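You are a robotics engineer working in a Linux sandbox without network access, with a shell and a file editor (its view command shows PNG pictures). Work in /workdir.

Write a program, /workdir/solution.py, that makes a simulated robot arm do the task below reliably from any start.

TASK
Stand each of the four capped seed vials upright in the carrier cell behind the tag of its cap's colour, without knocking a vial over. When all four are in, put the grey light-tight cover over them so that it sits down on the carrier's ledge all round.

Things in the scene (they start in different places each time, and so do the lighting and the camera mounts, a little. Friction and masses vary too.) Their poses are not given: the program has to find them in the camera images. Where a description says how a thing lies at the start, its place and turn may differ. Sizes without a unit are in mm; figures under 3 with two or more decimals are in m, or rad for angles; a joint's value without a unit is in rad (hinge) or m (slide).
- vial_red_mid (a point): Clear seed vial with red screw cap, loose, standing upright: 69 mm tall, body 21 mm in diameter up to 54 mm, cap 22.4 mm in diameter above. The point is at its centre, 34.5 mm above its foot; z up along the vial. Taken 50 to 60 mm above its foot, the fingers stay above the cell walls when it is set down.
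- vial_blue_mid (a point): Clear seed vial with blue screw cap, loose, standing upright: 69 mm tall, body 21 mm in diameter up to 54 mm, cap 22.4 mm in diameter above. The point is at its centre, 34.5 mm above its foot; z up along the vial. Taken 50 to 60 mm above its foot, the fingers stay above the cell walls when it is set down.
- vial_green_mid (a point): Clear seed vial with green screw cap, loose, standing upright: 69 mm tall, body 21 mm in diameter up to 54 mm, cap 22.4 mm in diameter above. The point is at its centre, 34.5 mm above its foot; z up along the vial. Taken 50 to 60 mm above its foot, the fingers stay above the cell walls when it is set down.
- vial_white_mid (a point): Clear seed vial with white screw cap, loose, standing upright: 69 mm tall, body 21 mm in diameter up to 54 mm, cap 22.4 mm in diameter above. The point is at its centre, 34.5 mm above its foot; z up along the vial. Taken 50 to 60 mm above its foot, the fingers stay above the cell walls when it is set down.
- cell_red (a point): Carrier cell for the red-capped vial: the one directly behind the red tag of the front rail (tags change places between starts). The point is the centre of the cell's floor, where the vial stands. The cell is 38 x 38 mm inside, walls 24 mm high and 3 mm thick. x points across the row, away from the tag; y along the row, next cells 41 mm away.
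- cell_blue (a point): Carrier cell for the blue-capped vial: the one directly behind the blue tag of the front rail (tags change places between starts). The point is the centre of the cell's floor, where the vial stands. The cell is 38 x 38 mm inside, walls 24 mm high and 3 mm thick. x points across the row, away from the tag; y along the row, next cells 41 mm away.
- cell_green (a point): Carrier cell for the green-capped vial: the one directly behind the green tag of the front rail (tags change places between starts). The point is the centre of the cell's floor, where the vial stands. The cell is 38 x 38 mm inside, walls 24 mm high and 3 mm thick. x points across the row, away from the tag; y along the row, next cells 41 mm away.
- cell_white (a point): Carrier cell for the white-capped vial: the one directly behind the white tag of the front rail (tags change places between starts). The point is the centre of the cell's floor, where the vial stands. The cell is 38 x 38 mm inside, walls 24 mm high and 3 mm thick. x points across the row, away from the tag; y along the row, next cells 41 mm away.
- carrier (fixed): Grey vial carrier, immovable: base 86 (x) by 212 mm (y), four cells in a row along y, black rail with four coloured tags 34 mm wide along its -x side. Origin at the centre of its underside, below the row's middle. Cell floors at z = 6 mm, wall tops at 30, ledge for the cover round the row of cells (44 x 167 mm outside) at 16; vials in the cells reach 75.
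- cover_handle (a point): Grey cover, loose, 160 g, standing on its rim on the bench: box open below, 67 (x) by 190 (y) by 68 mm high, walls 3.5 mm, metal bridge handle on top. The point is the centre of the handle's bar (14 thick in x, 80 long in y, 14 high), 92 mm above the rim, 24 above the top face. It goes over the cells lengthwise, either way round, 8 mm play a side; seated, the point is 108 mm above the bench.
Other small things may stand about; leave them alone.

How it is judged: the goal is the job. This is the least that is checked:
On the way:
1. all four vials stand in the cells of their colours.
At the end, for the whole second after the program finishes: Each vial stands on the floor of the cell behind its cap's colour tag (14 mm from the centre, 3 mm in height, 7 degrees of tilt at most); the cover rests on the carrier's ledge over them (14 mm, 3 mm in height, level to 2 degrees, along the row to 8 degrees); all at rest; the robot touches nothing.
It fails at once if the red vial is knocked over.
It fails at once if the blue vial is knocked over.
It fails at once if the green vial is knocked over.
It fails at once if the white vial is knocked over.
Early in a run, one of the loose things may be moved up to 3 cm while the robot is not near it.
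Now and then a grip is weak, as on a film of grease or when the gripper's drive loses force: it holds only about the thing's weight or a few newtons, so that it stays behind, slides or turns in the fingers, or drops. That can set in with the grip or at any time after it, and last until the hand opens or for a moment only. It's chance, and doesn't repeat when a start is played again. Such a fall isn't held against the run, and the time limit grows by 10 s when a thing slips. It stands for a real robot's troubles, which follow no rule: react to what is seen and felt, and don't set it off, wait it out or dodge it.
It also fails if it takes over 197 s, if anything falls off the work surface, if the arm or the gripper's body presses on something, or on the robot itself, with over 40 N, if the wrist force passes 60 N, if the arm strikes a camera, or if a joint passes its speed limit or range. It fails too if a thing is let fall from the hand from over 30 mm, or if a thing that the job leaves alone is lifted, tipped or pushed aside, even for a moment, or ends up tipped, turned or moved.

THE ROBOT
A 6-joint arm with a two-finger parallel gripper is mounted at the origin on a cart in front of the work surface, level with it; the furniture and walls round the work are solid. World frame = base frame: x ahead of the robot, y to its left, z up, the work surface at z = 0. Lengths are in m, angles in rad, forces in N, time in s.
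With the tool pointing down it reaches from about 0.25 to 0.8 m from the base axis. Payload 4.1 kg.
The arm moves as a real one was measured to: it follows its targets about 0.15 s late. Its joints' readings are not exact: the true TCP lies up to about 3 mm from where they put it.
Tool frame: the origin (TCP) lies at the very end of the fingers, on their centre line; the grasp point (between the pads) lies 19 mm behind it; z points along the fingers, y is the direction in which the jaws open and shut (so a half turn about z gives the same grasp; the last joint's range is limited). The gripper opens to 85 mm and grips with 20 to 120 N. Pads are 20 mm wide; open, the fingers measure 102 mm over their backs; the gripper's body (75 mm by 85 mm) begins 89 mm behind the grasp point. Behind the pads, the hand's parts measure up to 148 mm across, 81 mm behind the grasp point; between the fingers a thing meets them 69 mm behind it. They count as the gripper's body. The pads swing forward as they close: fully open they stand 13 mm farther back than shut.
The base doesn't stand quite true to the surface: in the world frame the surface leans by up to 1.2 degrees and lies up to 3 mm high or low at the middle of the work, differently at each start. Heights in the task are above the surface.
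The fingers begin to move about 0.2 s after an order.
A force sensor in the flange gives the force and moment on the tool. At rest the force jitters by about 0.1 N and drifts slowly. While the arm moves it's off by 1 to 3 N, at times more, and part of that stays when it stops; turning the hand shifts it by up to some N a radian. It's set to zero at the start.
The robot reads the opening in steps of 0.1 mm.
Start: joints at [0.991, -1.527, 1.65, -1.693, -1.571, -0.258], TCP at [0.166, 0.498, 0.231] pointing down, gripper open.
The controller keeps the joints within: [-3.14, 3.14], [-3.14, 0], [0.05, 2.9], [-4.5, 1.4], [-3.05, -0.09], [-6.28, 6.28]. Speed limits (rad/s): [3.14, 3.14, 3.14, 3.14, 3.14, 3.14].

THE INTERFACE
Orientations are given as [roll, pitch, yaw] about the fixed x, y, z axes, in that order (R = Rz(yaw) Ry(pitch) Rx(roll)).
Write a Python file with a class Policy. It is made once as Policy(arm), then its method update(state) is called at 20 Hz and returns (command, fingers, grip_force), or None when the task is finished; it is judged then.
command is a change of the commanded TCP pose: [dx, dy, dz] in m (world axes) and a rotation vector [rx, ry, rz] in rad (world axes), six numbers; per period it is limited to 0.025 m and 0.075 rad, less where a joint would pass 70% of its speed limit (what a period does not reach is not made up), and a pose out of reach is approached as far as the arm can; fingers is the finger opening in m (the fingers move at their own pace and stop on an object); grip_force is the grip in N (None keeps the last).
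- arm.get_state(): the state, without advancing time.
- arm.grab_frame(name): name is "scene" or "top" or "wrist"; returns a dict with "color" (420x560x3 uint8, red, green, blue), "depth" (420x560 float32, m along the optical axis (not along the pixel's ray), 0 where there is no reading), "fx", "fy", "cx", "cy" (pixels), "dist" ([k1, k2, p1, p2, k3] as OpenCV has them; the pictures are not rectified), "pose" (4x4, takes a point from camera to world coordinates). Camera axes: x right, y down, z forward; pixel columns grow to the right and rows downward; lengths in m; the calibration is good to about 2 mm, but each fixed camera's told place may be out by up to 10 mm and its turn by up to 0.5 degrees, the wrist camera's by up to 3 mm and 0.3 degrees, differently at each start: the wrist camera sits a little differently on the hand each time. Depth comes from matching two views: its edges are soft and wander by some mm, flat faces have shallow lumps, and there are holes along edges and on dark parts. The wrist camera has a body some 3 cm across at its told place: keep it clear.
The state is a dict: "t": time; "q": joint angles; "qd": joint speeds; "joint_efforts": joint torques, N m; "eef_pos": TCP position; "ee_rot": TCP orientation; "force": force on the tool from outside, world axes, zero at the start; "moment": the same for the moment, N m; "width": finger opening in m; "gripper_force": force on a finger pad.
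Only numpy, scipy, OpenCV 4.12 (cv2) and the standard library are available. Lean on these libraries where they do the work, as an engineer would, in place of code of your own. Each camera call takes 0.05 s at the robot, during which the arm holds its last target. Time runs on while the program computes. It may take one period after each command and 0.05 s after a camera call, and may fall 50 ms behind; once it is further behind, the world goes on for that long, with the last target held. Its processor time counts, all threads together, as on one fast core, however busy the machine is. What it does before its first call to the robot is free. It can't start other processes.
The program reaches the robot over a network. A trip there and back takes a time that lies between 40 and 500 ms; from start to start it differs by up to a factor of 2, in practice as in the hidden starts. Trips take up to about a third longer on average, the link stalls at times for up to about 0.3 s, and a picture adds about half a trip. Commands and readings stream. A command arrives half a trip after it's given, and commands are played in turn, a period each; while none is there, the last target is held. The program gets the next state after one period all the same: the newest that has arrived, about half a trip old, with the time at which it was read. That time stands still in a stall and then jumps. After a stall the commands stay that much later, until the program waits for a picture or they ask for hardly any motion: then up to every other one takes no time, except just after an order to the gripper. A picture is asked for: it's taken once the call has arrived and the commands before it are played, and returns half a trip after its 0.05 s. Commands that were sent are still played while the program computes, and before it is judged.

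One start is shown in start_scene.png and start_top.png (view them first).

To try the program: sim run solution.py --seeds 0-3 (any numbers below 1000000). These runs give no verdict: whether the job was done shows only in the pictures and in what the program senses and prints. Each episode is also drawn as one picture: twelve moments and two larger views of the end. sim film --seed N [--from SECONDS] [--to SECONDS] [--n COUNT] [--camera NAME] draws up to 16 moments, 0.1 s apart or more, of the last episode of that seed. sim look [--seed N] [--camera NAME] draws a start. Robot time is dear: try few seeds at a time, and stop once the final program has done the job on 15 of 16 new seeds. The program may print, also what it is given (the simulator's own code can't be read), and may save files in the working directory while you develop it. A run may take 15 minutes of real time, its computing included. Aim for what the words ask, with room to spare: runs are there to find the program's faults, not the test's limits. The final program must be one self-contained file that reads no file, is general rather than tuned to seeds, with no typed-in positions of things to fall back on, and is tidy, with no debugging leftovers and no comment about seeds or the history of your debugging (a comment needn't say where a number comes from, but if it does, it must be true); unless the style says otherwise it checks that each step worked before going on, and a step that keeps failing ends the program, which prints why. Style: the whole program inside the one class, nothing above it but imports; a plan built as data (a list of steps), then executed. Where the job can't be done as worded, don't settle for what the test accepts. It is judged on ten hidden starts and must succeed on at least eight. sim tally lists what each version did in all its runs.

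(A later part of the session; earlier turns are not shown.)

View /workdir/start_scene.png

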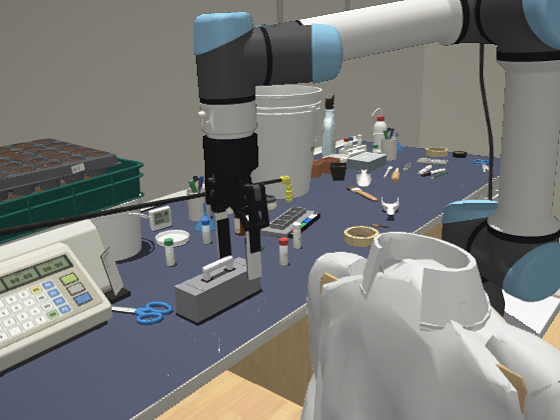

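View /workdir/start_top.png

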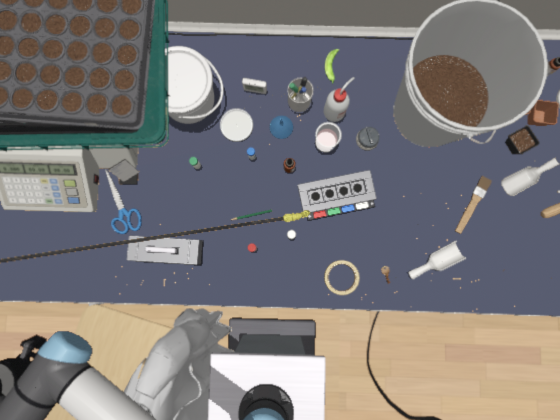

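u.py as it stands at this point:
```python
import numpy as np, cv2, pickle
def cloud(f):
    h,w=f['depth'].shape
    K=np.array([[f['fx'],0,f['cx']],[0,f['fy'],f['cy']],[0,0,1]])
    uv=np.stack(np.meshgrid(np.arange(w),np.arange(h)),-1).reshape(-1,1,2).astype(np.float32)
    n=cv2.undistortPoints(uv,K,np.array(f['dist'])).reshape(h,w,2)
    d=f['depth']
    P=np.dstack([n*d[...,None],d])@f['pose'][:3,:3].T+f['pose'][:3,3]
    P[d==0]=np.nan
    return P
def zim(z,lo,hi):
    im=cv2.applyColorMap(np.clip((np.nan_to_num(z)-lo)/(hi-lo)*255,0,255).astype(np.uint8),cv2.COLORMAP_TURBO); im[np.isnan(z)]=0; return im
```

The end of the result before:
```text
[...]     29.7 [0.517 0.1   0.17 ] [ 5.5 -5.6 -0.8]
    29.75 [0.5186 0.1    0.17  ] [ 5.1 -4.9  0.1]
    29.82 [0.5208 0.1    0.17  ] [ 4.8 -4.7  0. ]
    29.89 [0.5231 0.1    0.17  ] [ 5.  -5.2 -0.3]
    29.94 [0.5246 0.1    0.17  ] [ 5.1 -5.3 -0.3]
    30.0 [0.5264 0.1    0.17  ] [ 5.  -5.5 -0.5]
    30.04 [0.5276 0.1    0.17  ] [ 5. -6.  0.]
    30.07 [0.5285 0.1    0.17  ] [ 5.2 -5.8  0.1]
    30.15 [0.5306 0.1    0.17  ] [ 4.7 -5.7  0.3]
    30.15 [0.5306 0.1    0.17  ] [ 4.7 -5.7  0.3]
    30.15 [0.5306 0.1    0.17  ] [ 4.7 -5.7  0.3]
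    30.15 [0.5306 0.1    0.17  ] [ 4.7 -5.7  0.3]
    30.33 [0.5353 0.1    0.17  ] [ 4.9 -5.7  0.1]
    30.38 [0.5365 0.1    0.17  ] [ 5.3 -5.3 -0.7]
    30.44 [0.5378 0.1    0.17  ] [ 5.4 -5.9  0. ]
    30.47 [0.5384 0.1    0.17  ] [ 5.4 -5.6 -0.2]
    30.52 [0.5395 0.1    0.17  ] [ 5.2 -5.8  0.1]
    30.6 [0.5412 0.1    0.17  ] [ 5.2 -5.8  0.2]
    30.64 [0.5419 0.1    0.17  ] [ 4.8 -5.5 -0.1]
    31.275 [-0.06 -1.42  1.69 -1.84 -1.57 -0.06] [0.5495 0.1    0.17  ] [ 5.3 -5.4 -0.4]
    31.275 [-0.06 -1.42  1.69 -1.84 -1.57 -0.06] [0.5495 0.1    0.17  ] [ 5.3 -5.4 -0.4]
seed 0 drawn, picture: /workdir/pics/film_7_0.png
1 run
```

```bash
cd /workdir; python3 -c "
from u import *
fr=pickle.load(open('d/probe.pkl','rb'))
cv2.imwrite('a.png',np.vstack([np.hstack([f['color'][...,::-1],zim(cloud(f)[...,2],-.02,.12)]) for f in fr[:4]]))
cv2.imwrite('b.png',np.vstack([np.hstack([f['color'][...,::-1],zim(cloud(f)[...,2],-.02,.12)]) for f in (fr[4],fr[5],fr[7],fr[8])]))
"
```

View /workdir/a.png

View /workdir/b.png

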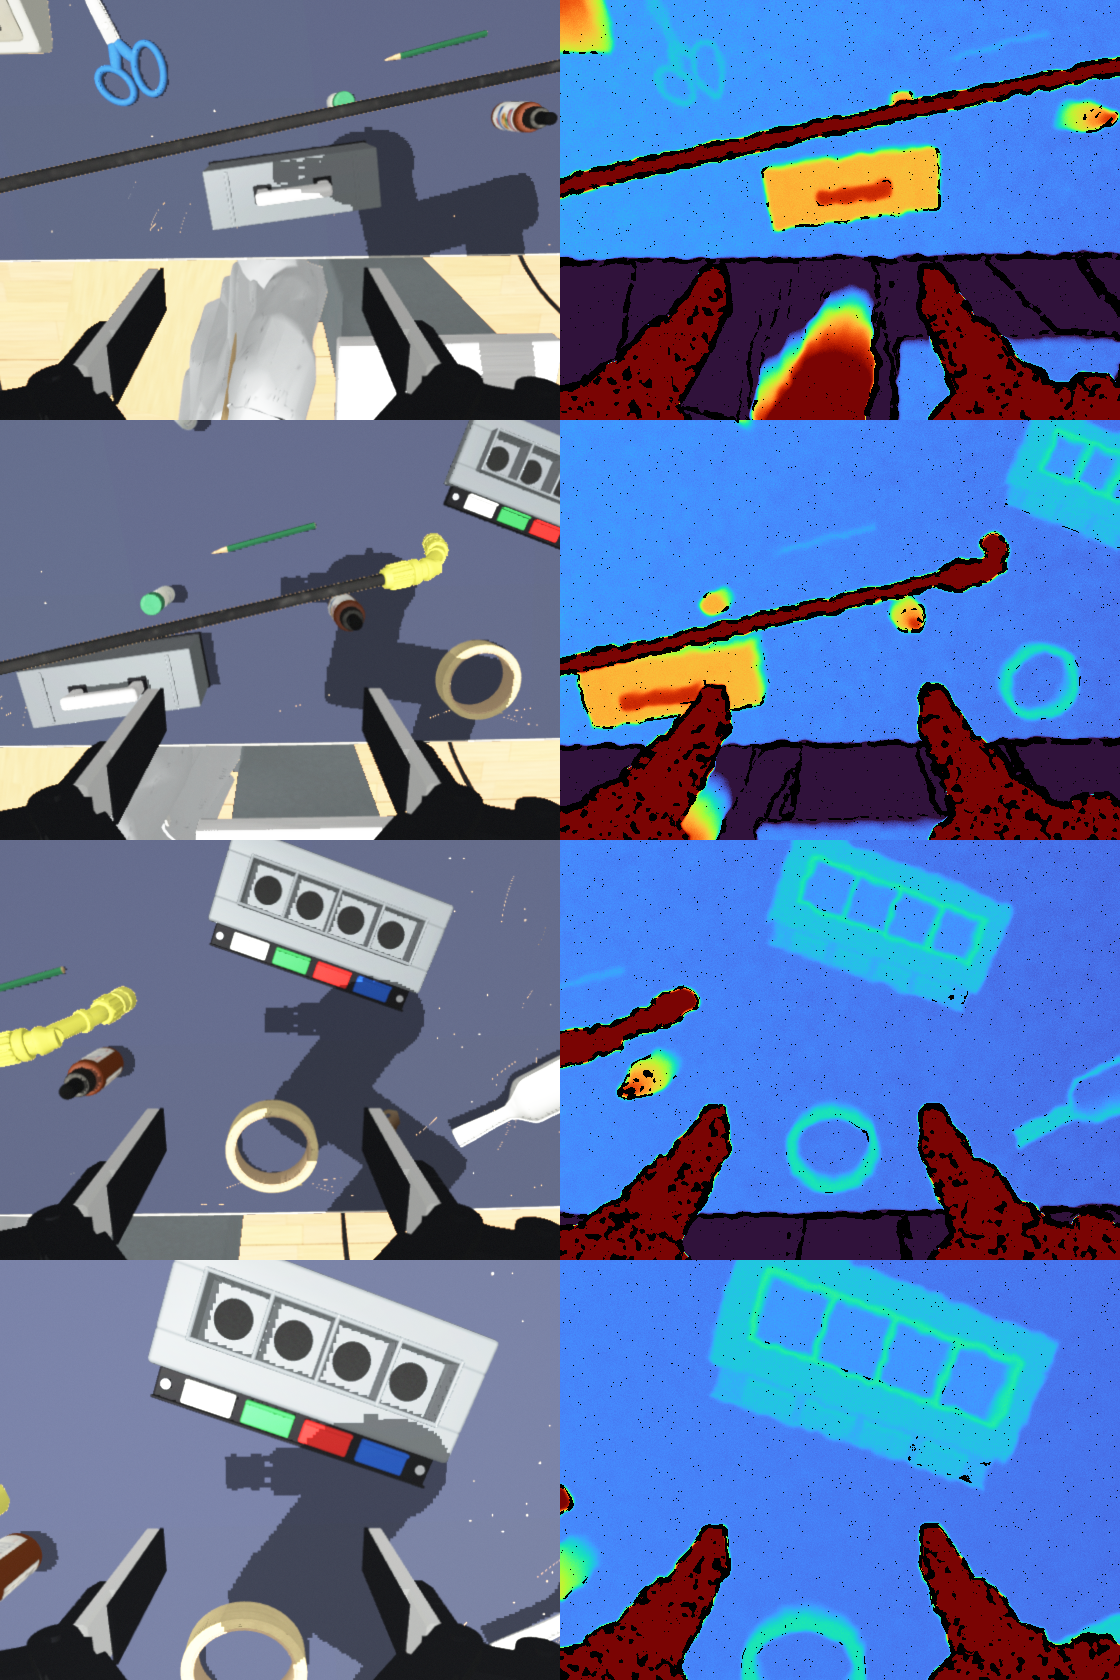

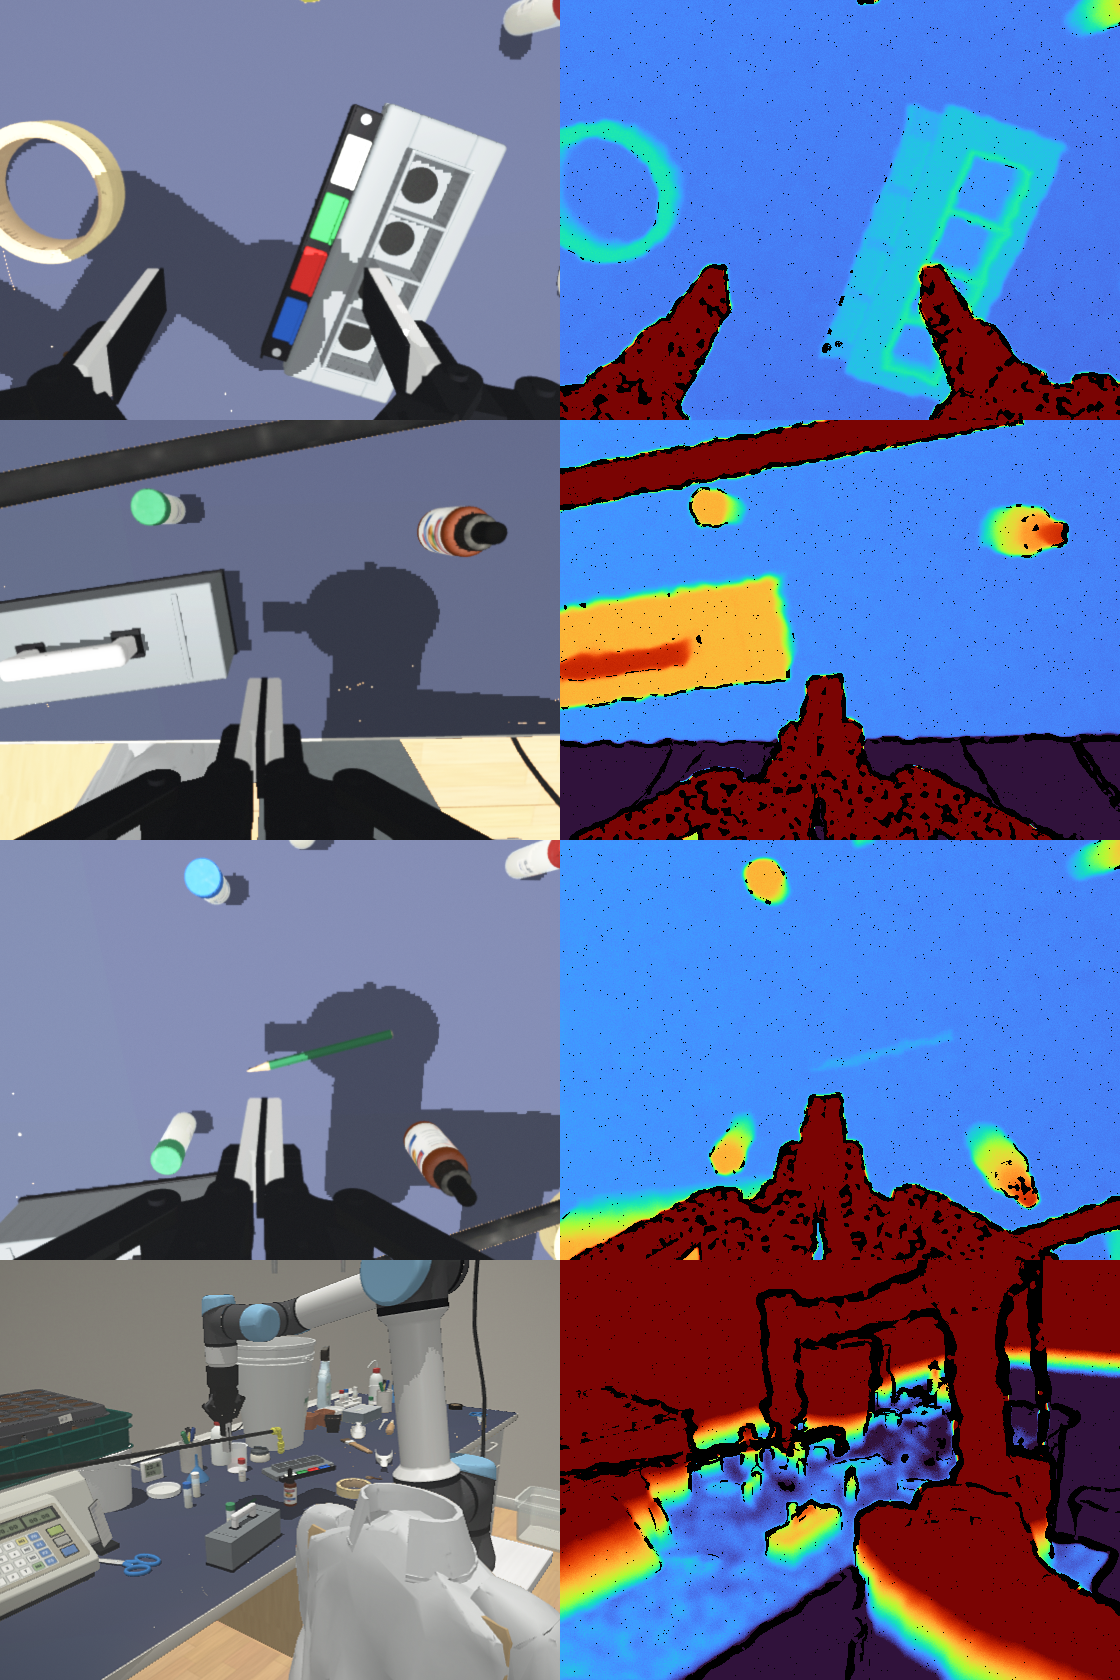

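```bash
cd /workdir; python3 -c "
from u import *
np.set_printoptions(precision=4,suppress=True)
fr=pickle.load(open('d/probe.pkl','rb'))
ims=[]
for i in (0,1,2,3,4,5,7):
    f=fr[i];P=cloud(f);Q=P[::4,::4].reshape(-1,3);Q=Q[np.abs(Q[:,2])<.025];c=np.zeros(3);A=np.c_[Q[:,:2]-[.5,0],np.ones(len(Q))];c[2]=np.median(Q[:,2])
    for t in (.015,.008,.004,.002,.002):
        m=np.abs(A@c-Q[:,2])<t;c=np.linalg.lstsq(A[m],Q[m,2],rcond=None)[0]
    h=P[...,2]-((P[...,0]-.5)*c[0]+P[...,1]*c[1]+c[2])
    print(i,c,np.std((A@c-Q[:,2])[m]))
    if i==3:
        for n,(u,v) in dict(tag=(267,157),tagw=(212,137),disc=(293,80),ledge=(300,125),rail=(240,148),tape=(195,390)).items(): print(n,P[v,u],np.nanmedian(h[v-2:v+3,u-2:u+3]),f['color'][v,u])
    if i==5:
        print('bottle',np.nanpercentile(h[85:140,415:510],[90,95,99,100]),'cap',np.nanmedian(h[80:92,143:155]),'bar',np.nanmedian(h[240:250,20:80]),'top',np.nanmedian(h[190:210,100:160]))
    if i==2: print('nozzle',np.nanmedian(h[155:165,118:128]))
    if i==1: print('pencil',np.nanmax(h[105:130,240:300]))
"
```

```text
0 [0.0018 0.0116 0.0036] 0.0009280668466239168
1 [0.0006 0.0108 0.0036] 0.0009067976326770961
pencil 0.008053464118324409
2 [-0.0013  0.0108  0.0038] 0.0008589407956724207
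nozzle 0.13130059554174112
3 [-0.0013  0.011   0.0042] 0.0007236428615677317
tag [ 0.5609 -0.2201  0.016 ] 0.01472076264285817 [142 253 184]
tagw [ 0.5742 -0.1842  0.0177] 0.015172467399616989 [255 255 255]
disc [ 0.6104 -0.2372  0.0078] 0.0065592637881054325 [68 69 67]
ledge [ 0.5819 -0.2416  0.0177] 0.01617069166005429 [233 237 239]
rail [ 0.5665 -0.2019  0.0125] 0.011397037566418466 [81 80 82]
tape [ 0.3899 -0.1659  0.0271] 0.02419200703208471 [255 255 241]
4 [-0.0057  0.0078  0.0036] 0.0007402608617257708
5 [0.0004 0.0108 0.0039] 0.0007633624814652521
bottle [0.0816 0.0951 0.0996 0.1014] cap 0.06934440351340819 bar 0.09906897405183038 top 0.06828079067854069
7 [0.0008 0.0109 0.004 ] 0.0007708314533399083
```

```bash
cd /workdir; cat > solution.py <<'E'
import itertools

import cv2
import numpy as np
from scipy.spatial.transform import Rotation


class Policy:
    """Stands four vials in the cells of their colours and puts the cover over them.

    A hand pose is [x, y, z, yaw, lean] in the bench frame, whose z = 0 is the measured work
    surface; lean turns the downward-pointing hand about the axis along which the jaws move.
    Steps are generators that yield one command per period and raise Failed if a check fails.
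    """

    class Failed(Exception):
        pass

    COLOURS = ("red", "green", "blue", "white")
    HUES = {"red": 0, "green": 70, "blue": 105}
    PERIOD, TRIES = 0.05, 4

    VIAL_HEIGHT, CAP_RADIUS = 0.069, 0.0112
    CELL_PITCH, CELL_FLOOR, WALL_TOP, LEDGE = 0.041, 0.006, 0.030, 0.016
    TAG_HEIGHT, TAG_OFFSET = 0.015, 0.051
    COVER_SIZE, COVER_TOP, BAR_TOP = (0.190, 0.067), 0.068, 0.099

    VIAL_HOLD, COVER_HOLD = 0.033, 0.076        # TCP above the foot or rim of the thing held
    OPEN, VIAL_GRIP, COVER_GRIP = 0.046, 25.0, 40.0
    HOVER, LOW = 0.135, 0.115                   # lowest travel height; tallest small thing

    SURVEY = ((0.44, 0.26), (0.58, 0.14), (0.44, -0.04), (0.56, -0.20))
    SURVEY_HEIGHT = 0.36
    SIDE_STEPS = ((0, 0), (-0.035, 0), (0.035, 0), (-0.06, 0.03), (0.05, -0.03))
    MAP_ORIGIN, MAP_CELL, MAP_SHAPE = np.array([0.30, -0.60]), 0.004, (160, 310)

    def __init__(self, arm):
        self.arm = arm
        self.state = arm.get_state()
        self.opening, self.grip = 0.085, self.VIAL_GRIP
        self.bench = np.eye(4)
        self.sent = self.reported()
        self.pose = np.r_[self.state["eef_pos"], self.state["ee_rot"][2], 0.0]
        self.rays = {}
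        self.mount, self.mount_shift = None, np.zeros(3)
        self.heights = np.zeros(self.MAP_SHAPE)
        self.tall = np.zeros(self.MAP_SHAPE)
        self.vials, self.cells = {}, {}
        self.carrier = self.cover = None
        plan = [("survey",), ("measure_carrier",)]
        plan += [("stow_next_vial",)] * len(self.COLOURS)
        plan += [("check_vials",), ("put_cover_on",)]
        self.program = self.execute(plan)

    def update(self, state):
        self.state = state
        command = next(self.program, None)
        return None if command is None else (command, self.opening, self.grip)

    def execute(self, plan):
        for name, *arguments in plan:
            for attempt in range(1, self.TRIES + 1):
                try:
                    yield from getattr(self, name)(*arguments)
                    break
                except self.Failed as why:
                    print(f"{self.state['t']:.1f} s: {name}, try {attempt}: {why}")
            else:
                print(f"Stopped: {name} failed {self.TRIES} times.")
                return
        print(f"Done after {self.state['t']:.1f} s.")

    # ------------------------------------------------------------------ steps

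    def survey(self):
        """Map the bench and find everything roughly."""
        self.mount = np.linalg.inv(self.reported()) @ self.arm.grab_frame("wrist")["pose"]
        self.map_tall_things(self.view("top"))
        yield from self.move(self.at_height(self.SURVEY_HEIGHT), 0.35)
        planes, caps, self.vials = [], [], {}
        for x, y in self.SURVEY:
            yield from self.move([x, y, self.SURVEY_HEIGHT, 0, 0], 0.45)
            view = yield from self.look()
            planes.append(view["plane"])
            caps += self.find_caps(view)
            self.carrier = self.find_tag_row(view) or self.carrier
            self.cover = self.find_bar(view) or self.cover
        self.level_bench(np.mean(planes, axis=0))
        for cap in sorted(caps, key=lambda cap: -cap["misfit"]):
            self.vials[cap["colour"]] = cap["xy"]
        missing = [f"the {colour} vial" for colour in self.COLOURS if colour not in self.vials]
        missing += ["the carrier"] * (self.carrier is None) + ["the cover"] * (self.cover is None)
        if missing:
            raise self.Failed("cannot see " + ", ".join(missing))

    def measure_carrier(self):
        """Measure the cells from two hand turns; their difference calibrates the wrist camera."""
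        centre, heading = self.carrier
        self.mount_shift = np.zeros(3)
        centres, headings, axes = [], [], []
        for turn, back in ((0, 0), (np.pi / 2, -0.025)):
            spot = centre - back * self.direction(heading + turn)
            yield from self.travel(self.camera_over(spot, heading + turn, 0.15))
            view = yield from self.look()
            found, found_heading = self.find_cell_row(view, centre, heading)
            centres.append(found)
            headings.append(found_heading)
            axes.append(view["tool"][:2, :2])
            if turn == 0:
                order = self.read_tags(view, found, found_heading)
        shift = np.linalg.solve(axes[0] - axes[1], centres[1] - centres[0])
        if np.linalg.norm(shift) > 0.010:
            raise self.Failed("the two views of the carrier disagree")
        self.mount_shift = np.r_[shift, 0]
        self.carrier = centres[1] + axes[1] @ shift, np.mean(headings)
        self.cells = dict(zip(order, self.cell_centres(*self.carrier)))

    def stow_next_vial(self):
        loose = [c for c in self.COLOURS if np.linalg.norm(self.vials[c] - self.cells[c]) > 0.015]
        colour = min(loose, key=lambda c: np.linalg.norm(self.vials[c] - self.carrier[0]))
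        yield from self.stow(colour)

    def stow(self, colour):
        """Take one vial and stand it in its cell."""
        across = self.carrier[1] + np.pi / 2
        yield from self.find_vial(colour, across)
        xy = self.vials[colour]
        self.mark(xy, 0.022, 0)
        grasp = np.r_[xy, self.VIAL_HOLD, self.free_yaw(xy, self.pose[3]), 0]
        yield from self.take(grasp, 2 * self.CAP_RADIUS, self.VIAL_GRIP)
        yield from self.move(self.at_height(self.VIAL_HOLD + 0.015), 0.08)
        yield from self.look(remap=False)
        cell = self.cells[colour]
        seat = self.CELL_FLOOR + self.VIAL_HOLD
        load = (-0.012, 0.012, 0.012, -self.VIAL_HOLD)
        yield from self.travel([*cell, seat + 0.045, across, 0], load)
        yield from self.look(remap=False)
        yield from self.move(self.at_height(seat + 0.003), 0.08)
        yield from self.touch_down(seat - 0.004)
        yield from self.release()
        self.vials[colour] = cell
        self.mark(cell, 0.013, self.CELL_FLOOR + self.VIAL_HEIGHT)

    def check_vials(self):
        centre, heading = self.carrier
        yield from self.travel(self.camera_over(centre + 0.025 * self.direction(heading + np.pi / 2),
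                                                heading + np.pi / 2, 0.17))
        view = yield from self.look()
        for cap in self.find_caps(view):
            print(cap, cap["xy"] - self.cells[cap["colour"]])

    def put_cover_on(self):
        centre, heading = self.carrier
        along = heading + np.pi / 2
        for step in self.SIDE_STEPS:
            xy, yaw = self.cover
            yield from self.travel(self.camera_over(xy + step, yaw, 0.17))
            bar = self.find_bar((yield from self.look()))
            if bar:
                break
        else:
            raise self.Failed("cannot see the cover's handle")
        self.cover = xy, yaw = bar
        yield from self.take(np.r_[xy, self.COVER_HOLD, yaw, 0], 0.014, self.COVER_GRIP)
        yield from self.move(self.at_height(self.COVER_HOLD + 0.012), 0.08)
        yield from self.look(remap=False)
        for offset in np.linspace(-0.085, 0.085, 9):
            self.mark(xy + offset * self.direction(yaw), 0.048, 0)
        seat = self.LEDGE + self.COVER_HOLD
        load = (-0.095, 0.095, 0.034, -self.COVER_HOLD)
        yield from self.travel([*centre, seat + 0.075, along, 0], load)
        yield from self.look(remap=False)
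        yield from self.move(self.at_height(seat + 0.018), 0.08)
        yield from self.move(self.at_height(seat + 0.003), 0.02)
        yield from self.touch_down(seat - 0.004)
        yield from self.release()
        yield from self.travel(self.camera_over(centre + 0.04 * self.direction(along), along, 0.22))
        print(self.find_bar((yield from self.look()), self.LEDGE), centre, along)

    # ------------------------------------------------------------------ handling

    def find_vial(self, colour, yaw):
        """Measure a vial from straight above, stepping aside if something hides it."""
        for step in self.SIDE_STEPS:
            xy = self.vials[colour]
            yield from self.travel(self.camera_over(xy + step, self.free_yaw(xy, yaw), self.HOVER))
            view = yield from self.look()
            for cap in self.find_caps(view):
                if cap["colour"] == colour and np.linalg.norm(cap["xy"] - xy) < 0.08:
                    self.vials[colour] = cap["xy"]
                    if cap["clear"]:
                        return
        raise self.Failed(f"cannot see the {colour} vial standing")

    def take(self, grasp, width, force):
        self.opening, self.grip = self.OPEN, force
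        yield from self.move(np.r_[grasp[:2], self.pose[2], grasp[3:]])
        yield from self.move(grasp, 0.15)
        yield from self.settle()
        yield from self.set_fingers(0.0)
        if abs(self.state["width"] - width) > 0.004:
            yield from self.release()
            raise self.Failed("the fingers did not close on the thing")

    def touch_down(self, lowest):
        """Creep down until the force sensor feels the support."""
        yield from self.settle()
        rest = self.state["force"][2]
        while self.pose[2] > lowest:
            yield self.command(self.at_height(self.pose[2] - 0.004 * self.PERIOD))
            if self.state["force"][2] - rest > 2.5:
                yield self.command(self.at_height(self.measured()[2, 3]))
                return True
        return False

    def release(self):
        yield from self.set_fingers(self.OPEN)
        yield from self.move(self.at_height(max(self.HOVER, self.pose[2] + 0.05)), 0.2)

    def set_fingers(self, opening):
        """Order the fingers and wait until they have stopped."""
        self.opening, start, history = opening, self.state["width"], []
        for _ in range(60):
            yield np.zeros(6)
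            now, width = self.state["t"], self.state["width"]
            history.append((now, width))
            earlier = [w for t, w in history if t < now - 0.12]
            if abs(width - start) > 0.003 and earlier and abs(earlier[-1] - width) < 0.0003:
                return

    # ------------------------------------------------------------------ motion

    @staticmethod
    def direction(angle):
        return np.array([np.cos(angle), np.sin(angle)])

    @staticmethod
    def matrix(pose):
        result = np.eye(4)
        result[:3, :3] = Rotation.from_euler("ZXY", [pose[3], np.pi, pose[4]]).as_matrix()
        result[:3, 3] = pose[:3]
        return result

    def reported(self):
        """The hand's pose in the world frame, as the robot reads it."""
        result = np.eye(4)
        result[:3, :3] = Rotation.from_euler("xyz", self.state["ee_rot"]).as_matrix()
        result[:3, 3] = self.state["eef_pos"]
        return result

    def measured(self):
        return np.linalg.inv(self.bench) @ self.reported()

    def at_height(self, z):
        return np.r_[self.pose[:2], z, self.pose[3:]]

    def camera_over(self, xy, yaw, z):
        """The hand pose that puts the wrist camera straight above a point."""
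        offset = self.matrix([0, 0, 0, yaw, 0])[:2, :3] @ self.mount[:3, 3]
        return np.r_[xy - offset, z, yaw, 0]

    @staticmethod
    def difference(goal, start):
        turn = Rotation.from_matrix(goal[:3, :3] @ start[:3, :3].T)
        return np.r_[goal[:3, 3] - start[:3, 3], turn.as_rotvec()]

    def command(self, pose):
        """One period's command towards a pose, kept within the controller's limits."""
        self.pose = np.array(pose, float)
        step = self.difference(self.bench @ self.matrix(pose), self.sent)
        step /= max(1, np.linalg.norm(step[:3]) / 0.024, np.linalg.norm(step[3:]) / 0.07)
        self.sent[:3, 3] += step[:3]
        self.sent[:3, :3] = Rotation.from_rotvec(step[3:]).as_matrix() @ self.sent[:3, :3]
        return step

    def move(self, goal, speed=0.35):
        """A straight move with a smooth start and stop."""
        start, change = self.pose, np.asarray(goal, float) - self.pose
        length, angle = np.linalg.norm(change[:3]), np.linalg.norm(change[3:])
        duration = max(1.5 * length / speed, np.sqrt(6 * length / 1.5),
                       1.5 * angle / 1.3, np.sqrt(6 * angle / 5.0))
        for share in np.linspace(0, 1, int(np.ceil(duration / self.PERIOD - 0.01)) + 1)[1:]:
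            yield self.command(start + change * share ** 2 * (3 - 2 * share))

    def settle(self):
        """Wait until the hand is where it was sent; make up for what the controller left out."""
        for _ in range(3):
            for _ in range(30):
                yield self.command(self.pose)
                error = self.difference(self.sent, self.reported())
                if np.linalg.norm(error[:3]) < 0.0007 and np.linalg.norm(error[3:]) < 0.005:
                    return
            if np.abs(self.state["qd"]).max() < 0.01:
                self.sent = self.reported()
        raise self.Failed("the arm does not reach its target")

    def travel(self, goal, load=None):
        """Go to a pose at the lowest height that clears everything mapped on the way."""
        goal = np.array(goal, float)
        boxes = self.hand_boxes() + ([load] if load else [])
        way = np.linspace(self.pose, goal, 16)
        tops = self.obstacles(way[:, :2])
        way[:, 2] = max(self.HOVER, goal[2])
        for pose in way:
            pose[2] = way[:, 2].max()
            while pose[2] < self.SURVEY_HEIGHT and self.gap(pose, boxes, tops) < 0.015:
                pose[2] += 0.005
        height = way[:, 2].max()
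        if self.pose[2] < height:
            yield from self.move(self.at_height(height), 0.25)
        yield from self.move(np.r_[goal[:2], height, goal[3:]])
        yield from self.move(goal, 0.2)

    # ------------------------------------------------------------------ clearance

    def hand_boxes(self):
        """The hand as boxes (x from, x to, half width in y, start behind the TCP), open upwards."""
        half = self.OPEN / 2
        return [(-0.012, 0.012, half + 0.010, 0.0), (-0.020, 0.020, half + 0.025, 0.036),
                (-0.022, 0.022, 0.070, 0.062), (-0.040, 0.040, 0.074, 0.095),
                (0.050, 0.095, 0.025, 0.170)]

    def map_points(self):
        return (np.indices(self.MAP_SHAPE).transpose(1, 2, 0) + 0.5) * self.MAP_CELL + self.MAP_ORIGIN

    def obstacles(self, places):
        """Tops of the mapped things around some places."""
        heights = np.maximum(self.heights, self.tall)
        tops = np.dstack([self.map_points(), heights])[heights > 0.012]
        near = (tops[:, :2] > places.min(0) - 0.14) & (tops[:, :2] < places.max(0) + 0.14)
        return tops[near.all(1)]

    def gap(self, pose, boxes, tops):
        hand = self.matrix(pose)
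        x, y, z = ((tops - hand[:3, 3]) @ hand[:3, :3]).T
        squares = [np.maximum(np.maximum(x0 - x, x - x1), 0) ** 2
                   + np.maximum(np.abs(y) - half, 0) ** 2 + np.maximum(z + back, 0) ** 2
                   for x0, x1, half, back in boxes]
        return np.sqrt(np.min(squares, initial=1.0))

    def free_yaw(self, xy, preferred):
        """The hand's turn, near a preferred one, that leaves the most room around a vial."""
        tops = self.obstacles(xy[None])
        tops = tops[(np.linalg.norm(tops[:, :2] - xy, axis=1) > 0.022) & (tops[:, 2] > 0.02)]

        def merit(yaw):
            room = self.gap([*xy, self.VIAL_HOLD, yaw, 0], self.hand_boxes(), tops)
            return min(room, 0.018) - 0.002 * abs(yaw - preferred)
        return max(preferred + np.radians(np.arange(-150, 91, 10)), key=merit)

    def mark(self, xy, radius, height):
        self.heights[np.linalg.norm(self.map_points() - xy, axis=2) < radius] = height

    def enter(self, grid, points):
        """Replace the map cells that the points fall in by the points' greatest height."""
        index = np.floor((points[:, :2] - self.MAP_ORIGIN) / self.MAP_CELL).astype(int)
        inside = ((index >= 0) & (index < self.MAP_SHAPE)).all(1)
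        index = tuple(index[inside].T)
        grid[index] = 0
        np.maximum.at(grid, index, points[inside, 2].astype(float))

    def map_tall_things(self, view):
        tall = (view["height"] > self.LOW) & (view["height"] < 0.45)
        tall = cv2.morphologyEx(tall.astype(np.uint8), cv2.MORPH_CLOSE, np.ones((3, 3)))
        bulky = cv2.morphologyEx(tall, cv2.MORPH_OPEN, np.ones((11, 11))) > 0
        self.enter(self.tall, view["points"][bulky & (view["height"] > self.LOW)])

    def level_bench(self, plane):
        """Turn and shift the bench frame onto a plane z = a x + b y + c measured in it."""
        change = np.eye(4)
        change[:3, :3] = Rotation.from_rotvec([plane[1], -plane[0], 0]).as_matrix()
        change[2, 3] = plane[2]
        self.bench = self.bench @ change

    # ------------------------------------------------------------------ vision

    def look(self, remap=True):
        yield from self.settle()
        view = self.view("wrist")
        if remap:
            self.enter(self.heights, view["points"][~view["hidden"] & np.isfinite(view["height"])])
        return view

    def view(self, name):
        """A picture with each pixel's place on the bench and its height above it."""
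        frame = self.arm.grab_frame(name)
        if name not in self.rays:
            rows, columns = frame["depth"].shape
            pixels = np.indices((rows, columns), np.float32)[::-1].reshape(2, -1).T.copy()
            lens = np.array([[frame["fx"], 0, frame["cx"]], [0, frame["fy"], frame["cy"]], [0, 0, 1]])
            flat = cv2.undistortPoints(pixels[:, None], lens, np.asarray(frame["dist"], float))
            self.rays[name] = np.dstack([flat.reshape(rows, columns, 2), np.ones((rows, columns), np.float32)])
        camera = np.linalg.inv(self.bench) @ frame["pose"]
        tool = camera @ np.linalg.inv(self.mount)
        eye = camera[:3, 3] + (tool[:3, :3] @ self.mount_shift if name == "wrist" else 0)
        rays = cv2.transform(self.rays[name], camera[:3, :3])
        depth = np.where(frame["depth"] > 0, frame["depth"], np.nan)
        points = rays * depth[..., None] + eye.astype(np.float32)
        plane = self.fit_surface(points[::5, ::5].reshape(-1, 3))
        points[..., 2] -= points[..., :2] @ plane[:2].astype(np.float32) + plane[2]
        height = points[..., 2]
        hidden = cv2.dilate((height > self.LOW + 0.008).astype(np.uint8), np.ones((11, 11))) > 0
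        return {"points": points, "height": height, "hidden": hidden, "plane": plane, "rays": rays,
                "eye": eye, "tool": tool, "hsv": cv2.cvtColor(frame["color"], cv2.COLOR_RGB2HSV)}

    def fit_surface(self, points):
        points = points[(np.abs(points[:, 2]) < 0.03) & (points[:, 0] > self.MAP_ORIGIN[0])]
        if len(points) < 200:
            return np.zeros(3)
        terms = np.c_[points[:, :2], np.ones(len(points))]
        plane = np.array([0, 0, np.percentile(points[:, 2], 35)])
        for band in (0.012, 0.007, 0.004, 0.002, 0.002):
            near = np.abs(terms @ plane - points[:, 2]) < band
            plane = np.linalg.lstsq(terms[near], points[near, 2], rcond=None)[0]
        return plane

    @staticmethod
    def on_level(view, pixels, height):
        """Where the pixels' rays meet a level above the bench."""
        rays, eye, plane = view["rays"][pixels], view["eye"], view["plane"]
        reach = (height + plane[2] + eye[:2] @ plane[:2] - eye[2]) / (rays[:, 2] - rays[:, :2] @ plane[:2])
        return eye[:2] + rays[:, :2] * reach[:, None]

    @staticmethod
    def blobs(mask, least):
        """Pixel indices of each connected patch with at least so many pixels."""
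        count, labels, stats, _ = cv2.connectedComponentsWithStats(mask.astype(np.uint8))
        for label in range(1, count):
            left, top, width, height, area = stats[label]
            if area >= least:
                rows, columns = np.nonzero(labels[top:top + height, left:left + width] == label)
                yield rows + top, columns + left

    @staticmethod
    def rectangle(xy):
        """Centre, length, width and heading (0 to pi) of the smallest rectangle round points."""
        centre, (length, width), angle = cv2.minAreaRect(np.ascontiguousarray(xy * 1000, np.float32))
        if width > length:
            length, width, angle = width, length, angle + 90
        return np.array(centre) / 1000, length / 1000, width / 1000, np.radians(angle) % np.pi

    def is_colour(self, hsv, colour):
        hue, saturation, value = hsv[..., 0].astype(np.int16), hsv[..., 1], hsv[..., 2]
        if colour == "white":
            return (saturation < 50) & (value > 110)
        return (np.abs((hue - self.HUES[colour] + 90) % 180 - 90) < 16) & (saturation > 75) & (value > 60)

    def colour_of(self, hsv):
        shares = {colour: self.is_colour(hsv, colour).mean() for colour in self.COLOURS}
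        best = max(shares, key=shares.get)
        return best if shares[best] > 0.6 else None

    def find_caps(self, view):
        """Flat, cap-sized tops at the height of a standing vial."""
        caps, height = [], view["height"]
        for pixels in self.blobs((height > 0.055) & (height < 0.090), 60):
            top = np.percentile(height[pixels], 75)
            pixels = tuple(index[height[pixels] > top - 0.006] for index in pixels)
            xy = self.on_level(view, pixels, top)
            centre, length, width, _ = self.rectangle(xy)
            colour = self.colour_of(view["hsv"][pixels])
            if colour and 0.063 < top < 0.080 and 0.016 < length < 0.030 and width > 0.009:
                misfit = abs(length - 2 * self.CAP_RADIUS) + abs(width - 2 * self.CAP_RADIUS)
                rows, columns = pixels
                framed = min(rows.min(), columns.min(), height.shape[0] - rows.max(),
                             height.shape[1] - columns.max()) > 3
                clear = framed and width > 0.018 and not view["hidden"][pixels].any()
                caps.append({"colour": colour, "xy": (xy.mean(0) + centre) / 2, "top": top,
                             "misfit": misfit + 0.01 * (not clear), "clear": clear})
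        return caps

    def find_tag_row(self, view):
        """Rough centre and heading of the carrier from its three coloured tags, or None."""
        level = np.abs(view["height"] - self.TAG_HEIGHT) < 0.006
        tags = []
        for colour in self.HUES:
            patches = self.blobs(level & self.is_colour(view["hsv"], colour), 100)
            shapes = [self.rectangle(self.on_level(view, pixels, self.TAG_HEIGHT)) for pixels in patches]
            tags.append([centre for centre, length, width, _ in shapes
                         if 0.026 < length < 0.042 and 0.008 < width < 0.024])
        for trio in itertools.product(*tags):
            middle, length, width, angle = self.rectangle(np.array(trio))
            if width > 0.005 or not 0.07 < length < 0.135:
                continue
            points = view["points"][np.abs(view["height"] - self.WALL_TOP) < 0.008][:, :2]
            walls = points[np.linalg.norm(points - middle, axis=1) < 0.13]
            along, heading = self.direction(angle), angle - np.pi / 2
            behind = (walls - middle) @ self.direction(heading)
            sides = [np.abs(behind - side * self.TAG_OFFSET) < 0.025 for side in (1, -1)]
            if sides[1].sum() > sides[0].sum():
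                heading, sides = heading + np.pi, sides[::-1]
            if sides[0].sum() < 100:
                continue
            slide = 0 if length > 0.10 else np.sign(np.median((walls[sides[0]] - middle) @ along))
            centre = middle + slide * along * self.CELL_PITCH / 2 + self.TAG_OFFSET * self.direction(heading)
            return centre, (heading + np.pi) % (2 * np.pi) - np.pi
        return None

    def cell_centres(self, centre, heading):
        return centre + np.outer(np.arange(-1.5, 2) * self.CELL_PITCH, self.direction(heading + np.pi / 2))

    def find_cell_row(self, view, centre, heading):
        """Exact centre and heading of the carrier from the dark discs on its cells' floors."""
        value = view["hsv"][..., 2]
        near = np.linalg.norm(view["points"][..., :2] - centre.astype(np.float32), axis=2) < 0.09
        ledge = near & (np.abs(view["height"] - self.LEDGE) < 0.003)
        if ledge.sum() < 500:
            raise self.Failed("the carrier is not in view")
        for share in (0.45, 0.38, 0.52, 0.31, 0.6, 0.25):
            dark = (value < share * np.percentile(value[ledge], 70)).astype(np.uint8)
            discs = []
            for pixels in self.blobs(cv2.morphologyEx(dark, cv2.MORPH_OPEN, np.ones((5, 5))), 200):
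                xy = self.on_level(view, pixels, self.CELL_FLOOR)
                _, length, width, _ = self.rectangle(xy)
                offset = xy.mean(0) - centre
                if (0.018 < width and length < min(0.030, width + 0.003) and np.linalg.norm(offset) < 0.1
                        and abs(offset @ self.direction(heading)) < 0.018):
                    discs.append(xy.mean(0))
            if len(discs) == 4:
                discs = np.array(sorted(discs, key=lambda xy: xy @ self.direction(heading + np.pi / 2)))
                along = np.arange(-1.5, 2) @ discs
                row = discs.mean(0), np.arctan2(-along[0], along[1])
                if np.abs(self.cell_centres(*row) - discs).max() < 0.002:
                    return row
        raise self.Failed("cannot make out the four cells")

    def read_tags(self, view, centre, heading):
        order = []
        for cell in self.cell_centres(centre, heading):
            tag = (cell - self.TAG_OFFSET * self.direction(heading)).astype(np.float32)
            patch = np.linalg.norm(view["points"][..., :2] - tag, axis=2) < 0.005
            order.append(self.colour_of(view["hsv"][patch]) if patch.any() else None)
        if set(order) != set(self.COLOURS):
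            raise self.Failed(f"the tags read {order}")
        return order

    def find_bar(self, view, base=0.0):
        """Centre and heading of the cover's handle bar, or None."""
        for pixels in self.blobs(np.abs(view["height"] - base - self.BAR_TOP) < 0.009, 150):
            xy = self.on_level(view, pixels, base + self.BAR_TOP - 0.002)
            centre, length, width, _ = self.rectangle(xy)
            if 0.070 < length < 0.090 and 0.008 < width < 0.022 and not view["hidden"][pixels].any():
                axis = np.linalg.eigh(np.cov(xy.T))[1][:, 1]
                return centre, np.arctan2(axis[1], axis[0]) % np.pi
        return None
E
cat > devtail.py <<'E'

import pickle as _pk, os as _os, uuid as _uuid, time as _time
_Base = Policy
class Policy(_Base):
    def __init__(s, arm):
        s._id=_uuid.uuid4().hex[:5]; s._dir=f'/workdir/d/{s._id}'; _os.makedirs(s._dir); print('ID',s._id)
        s._n=0; s._log=open(s._dir+'/log.txt','w')
        outer=s
        class A:
            def get_state(a): return arm.get_state()
            def grab_frame(a,name):
                f=arm.grab_frame(name)
                _pk.dump(dict(f,name=name,st=outer.state,bench=outer.bench,mount=outer.mount,shift=outer.mount_shift,hand=outer.pose),open(f'{outer._dir}/{outer._n:02d}.pkl','wb'))
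                outer._log.write(f'# frame {outer._n}\n'); outer._n+=1
                return f
        super().__init__(A())
    def update(s, st):
        r=super().update(st); m=s.measured()[:3,3]
        s._log.write('%.2f cmd %s at %s F %s w %.4f gf %.1f op %.3f\n'%(st['t'],' '.join('%.4f'%v for v in s.pose),' '.join('%.4f'%v for v in m),' '.join('%.1f'%v for v in st['force']),st['width'],st['gripper_force'],s.opening))
        s._log.flush()
        if r is None: print('shift',s.mount_shift.round(4),'frames',s._n)
        return r
E
cat > go.sh <<'E'
cat solution.py devtail.py > dev.py; sim run dev.py --seeds $1
E
cat > off.py <<'E'
import pickle, numpy as np, cv2, importlib, solution
np.set_printoptions(precision=4,suppress=True,linewidth=160)
class Arm:
    def __init__(s,f): s.f=f
    def get_state(s): return s.f['st']
    def grab_frame(s,n): return s.f
def load(f):
    if isinstance(f,str): f=pickle.load(open(f,'rb'))
    p=solution.Policy(Arm(f))
    p.mount=f.get('mount',None)
    if p.mount is None: p.mount=np.linalg.inv(p.reported())@f['pose']
    p.bench=f.get('bench',np.eye(4)); p.mount_shift=f.get('shift',np.zeros(3))
    return p,p.view(f.get('name','wrist')),f
E
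python3 -c "
from off import *
import time
fr=pickle.load(open('d/probe.pkl','rb'))
for i in (0,1,2,3,4,5,7):
    t=time.time();p,v,f=load(fr[i]); r=p.find_tag_row(v); print(i,p.find_caps(v),r,p.find_bar(v),time.time()-t)
    if i==3:
        c=p.find_cell_row(v,*r); print(c,p.read_tags(v,*c))
"
```

```text
0 [] None (array([0.3839, 0.2257]), np.float64(1.7138475754788691)) 0.04276847839355469
1 [{'colour': 'green', 'xy': array([0.4754, 0.1711]), 'top': np.float32(0.06954463), 'misfit': 0.016153532791137695, 'clear': False}] None None 0.03720402717590332
2 [] (array([ 0.6015, -0.2555]), np.float64(-0.3264177958566141)) None 0.0377955436706543
3 [] (array([ 0.6018, -0.2559]), np.float64(-0.32678611103537225)) None 0.03557467460632324
(array([ 0.6037, -0.2566]), np.float64(-0.32859376399083556)) ['blue', 'red', 'green', 'white']
4 [] (array([ 0.6037, -0.2571]), np.float64(-0.32802208409727784)) None 0.03693199157714844
5 [{'colour': 'green', 'xy': array([0.4755, 0.1727]), 'top': np.float32(0.069505736), 'misfit': 0.005543537902832029, 'clear': True}] None (array([0.3836, 0.2252]), np.float64(1.71263792680693)) 0.03411245346069336
7 [{'colour': 'blue', 'xy': array([0.6638, 0.1375]), 'top': np.float32(0.06932397), 'misfit': 0.003573660659790038, 'clear': True}, {'colour': 'green', 'xy': array([0.4789, 0.1714]), 'top': np.float32(0.069230236), 'misfit': 0.0012721240997314448, 'clear': True}] None None 0.03979158401489258
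```

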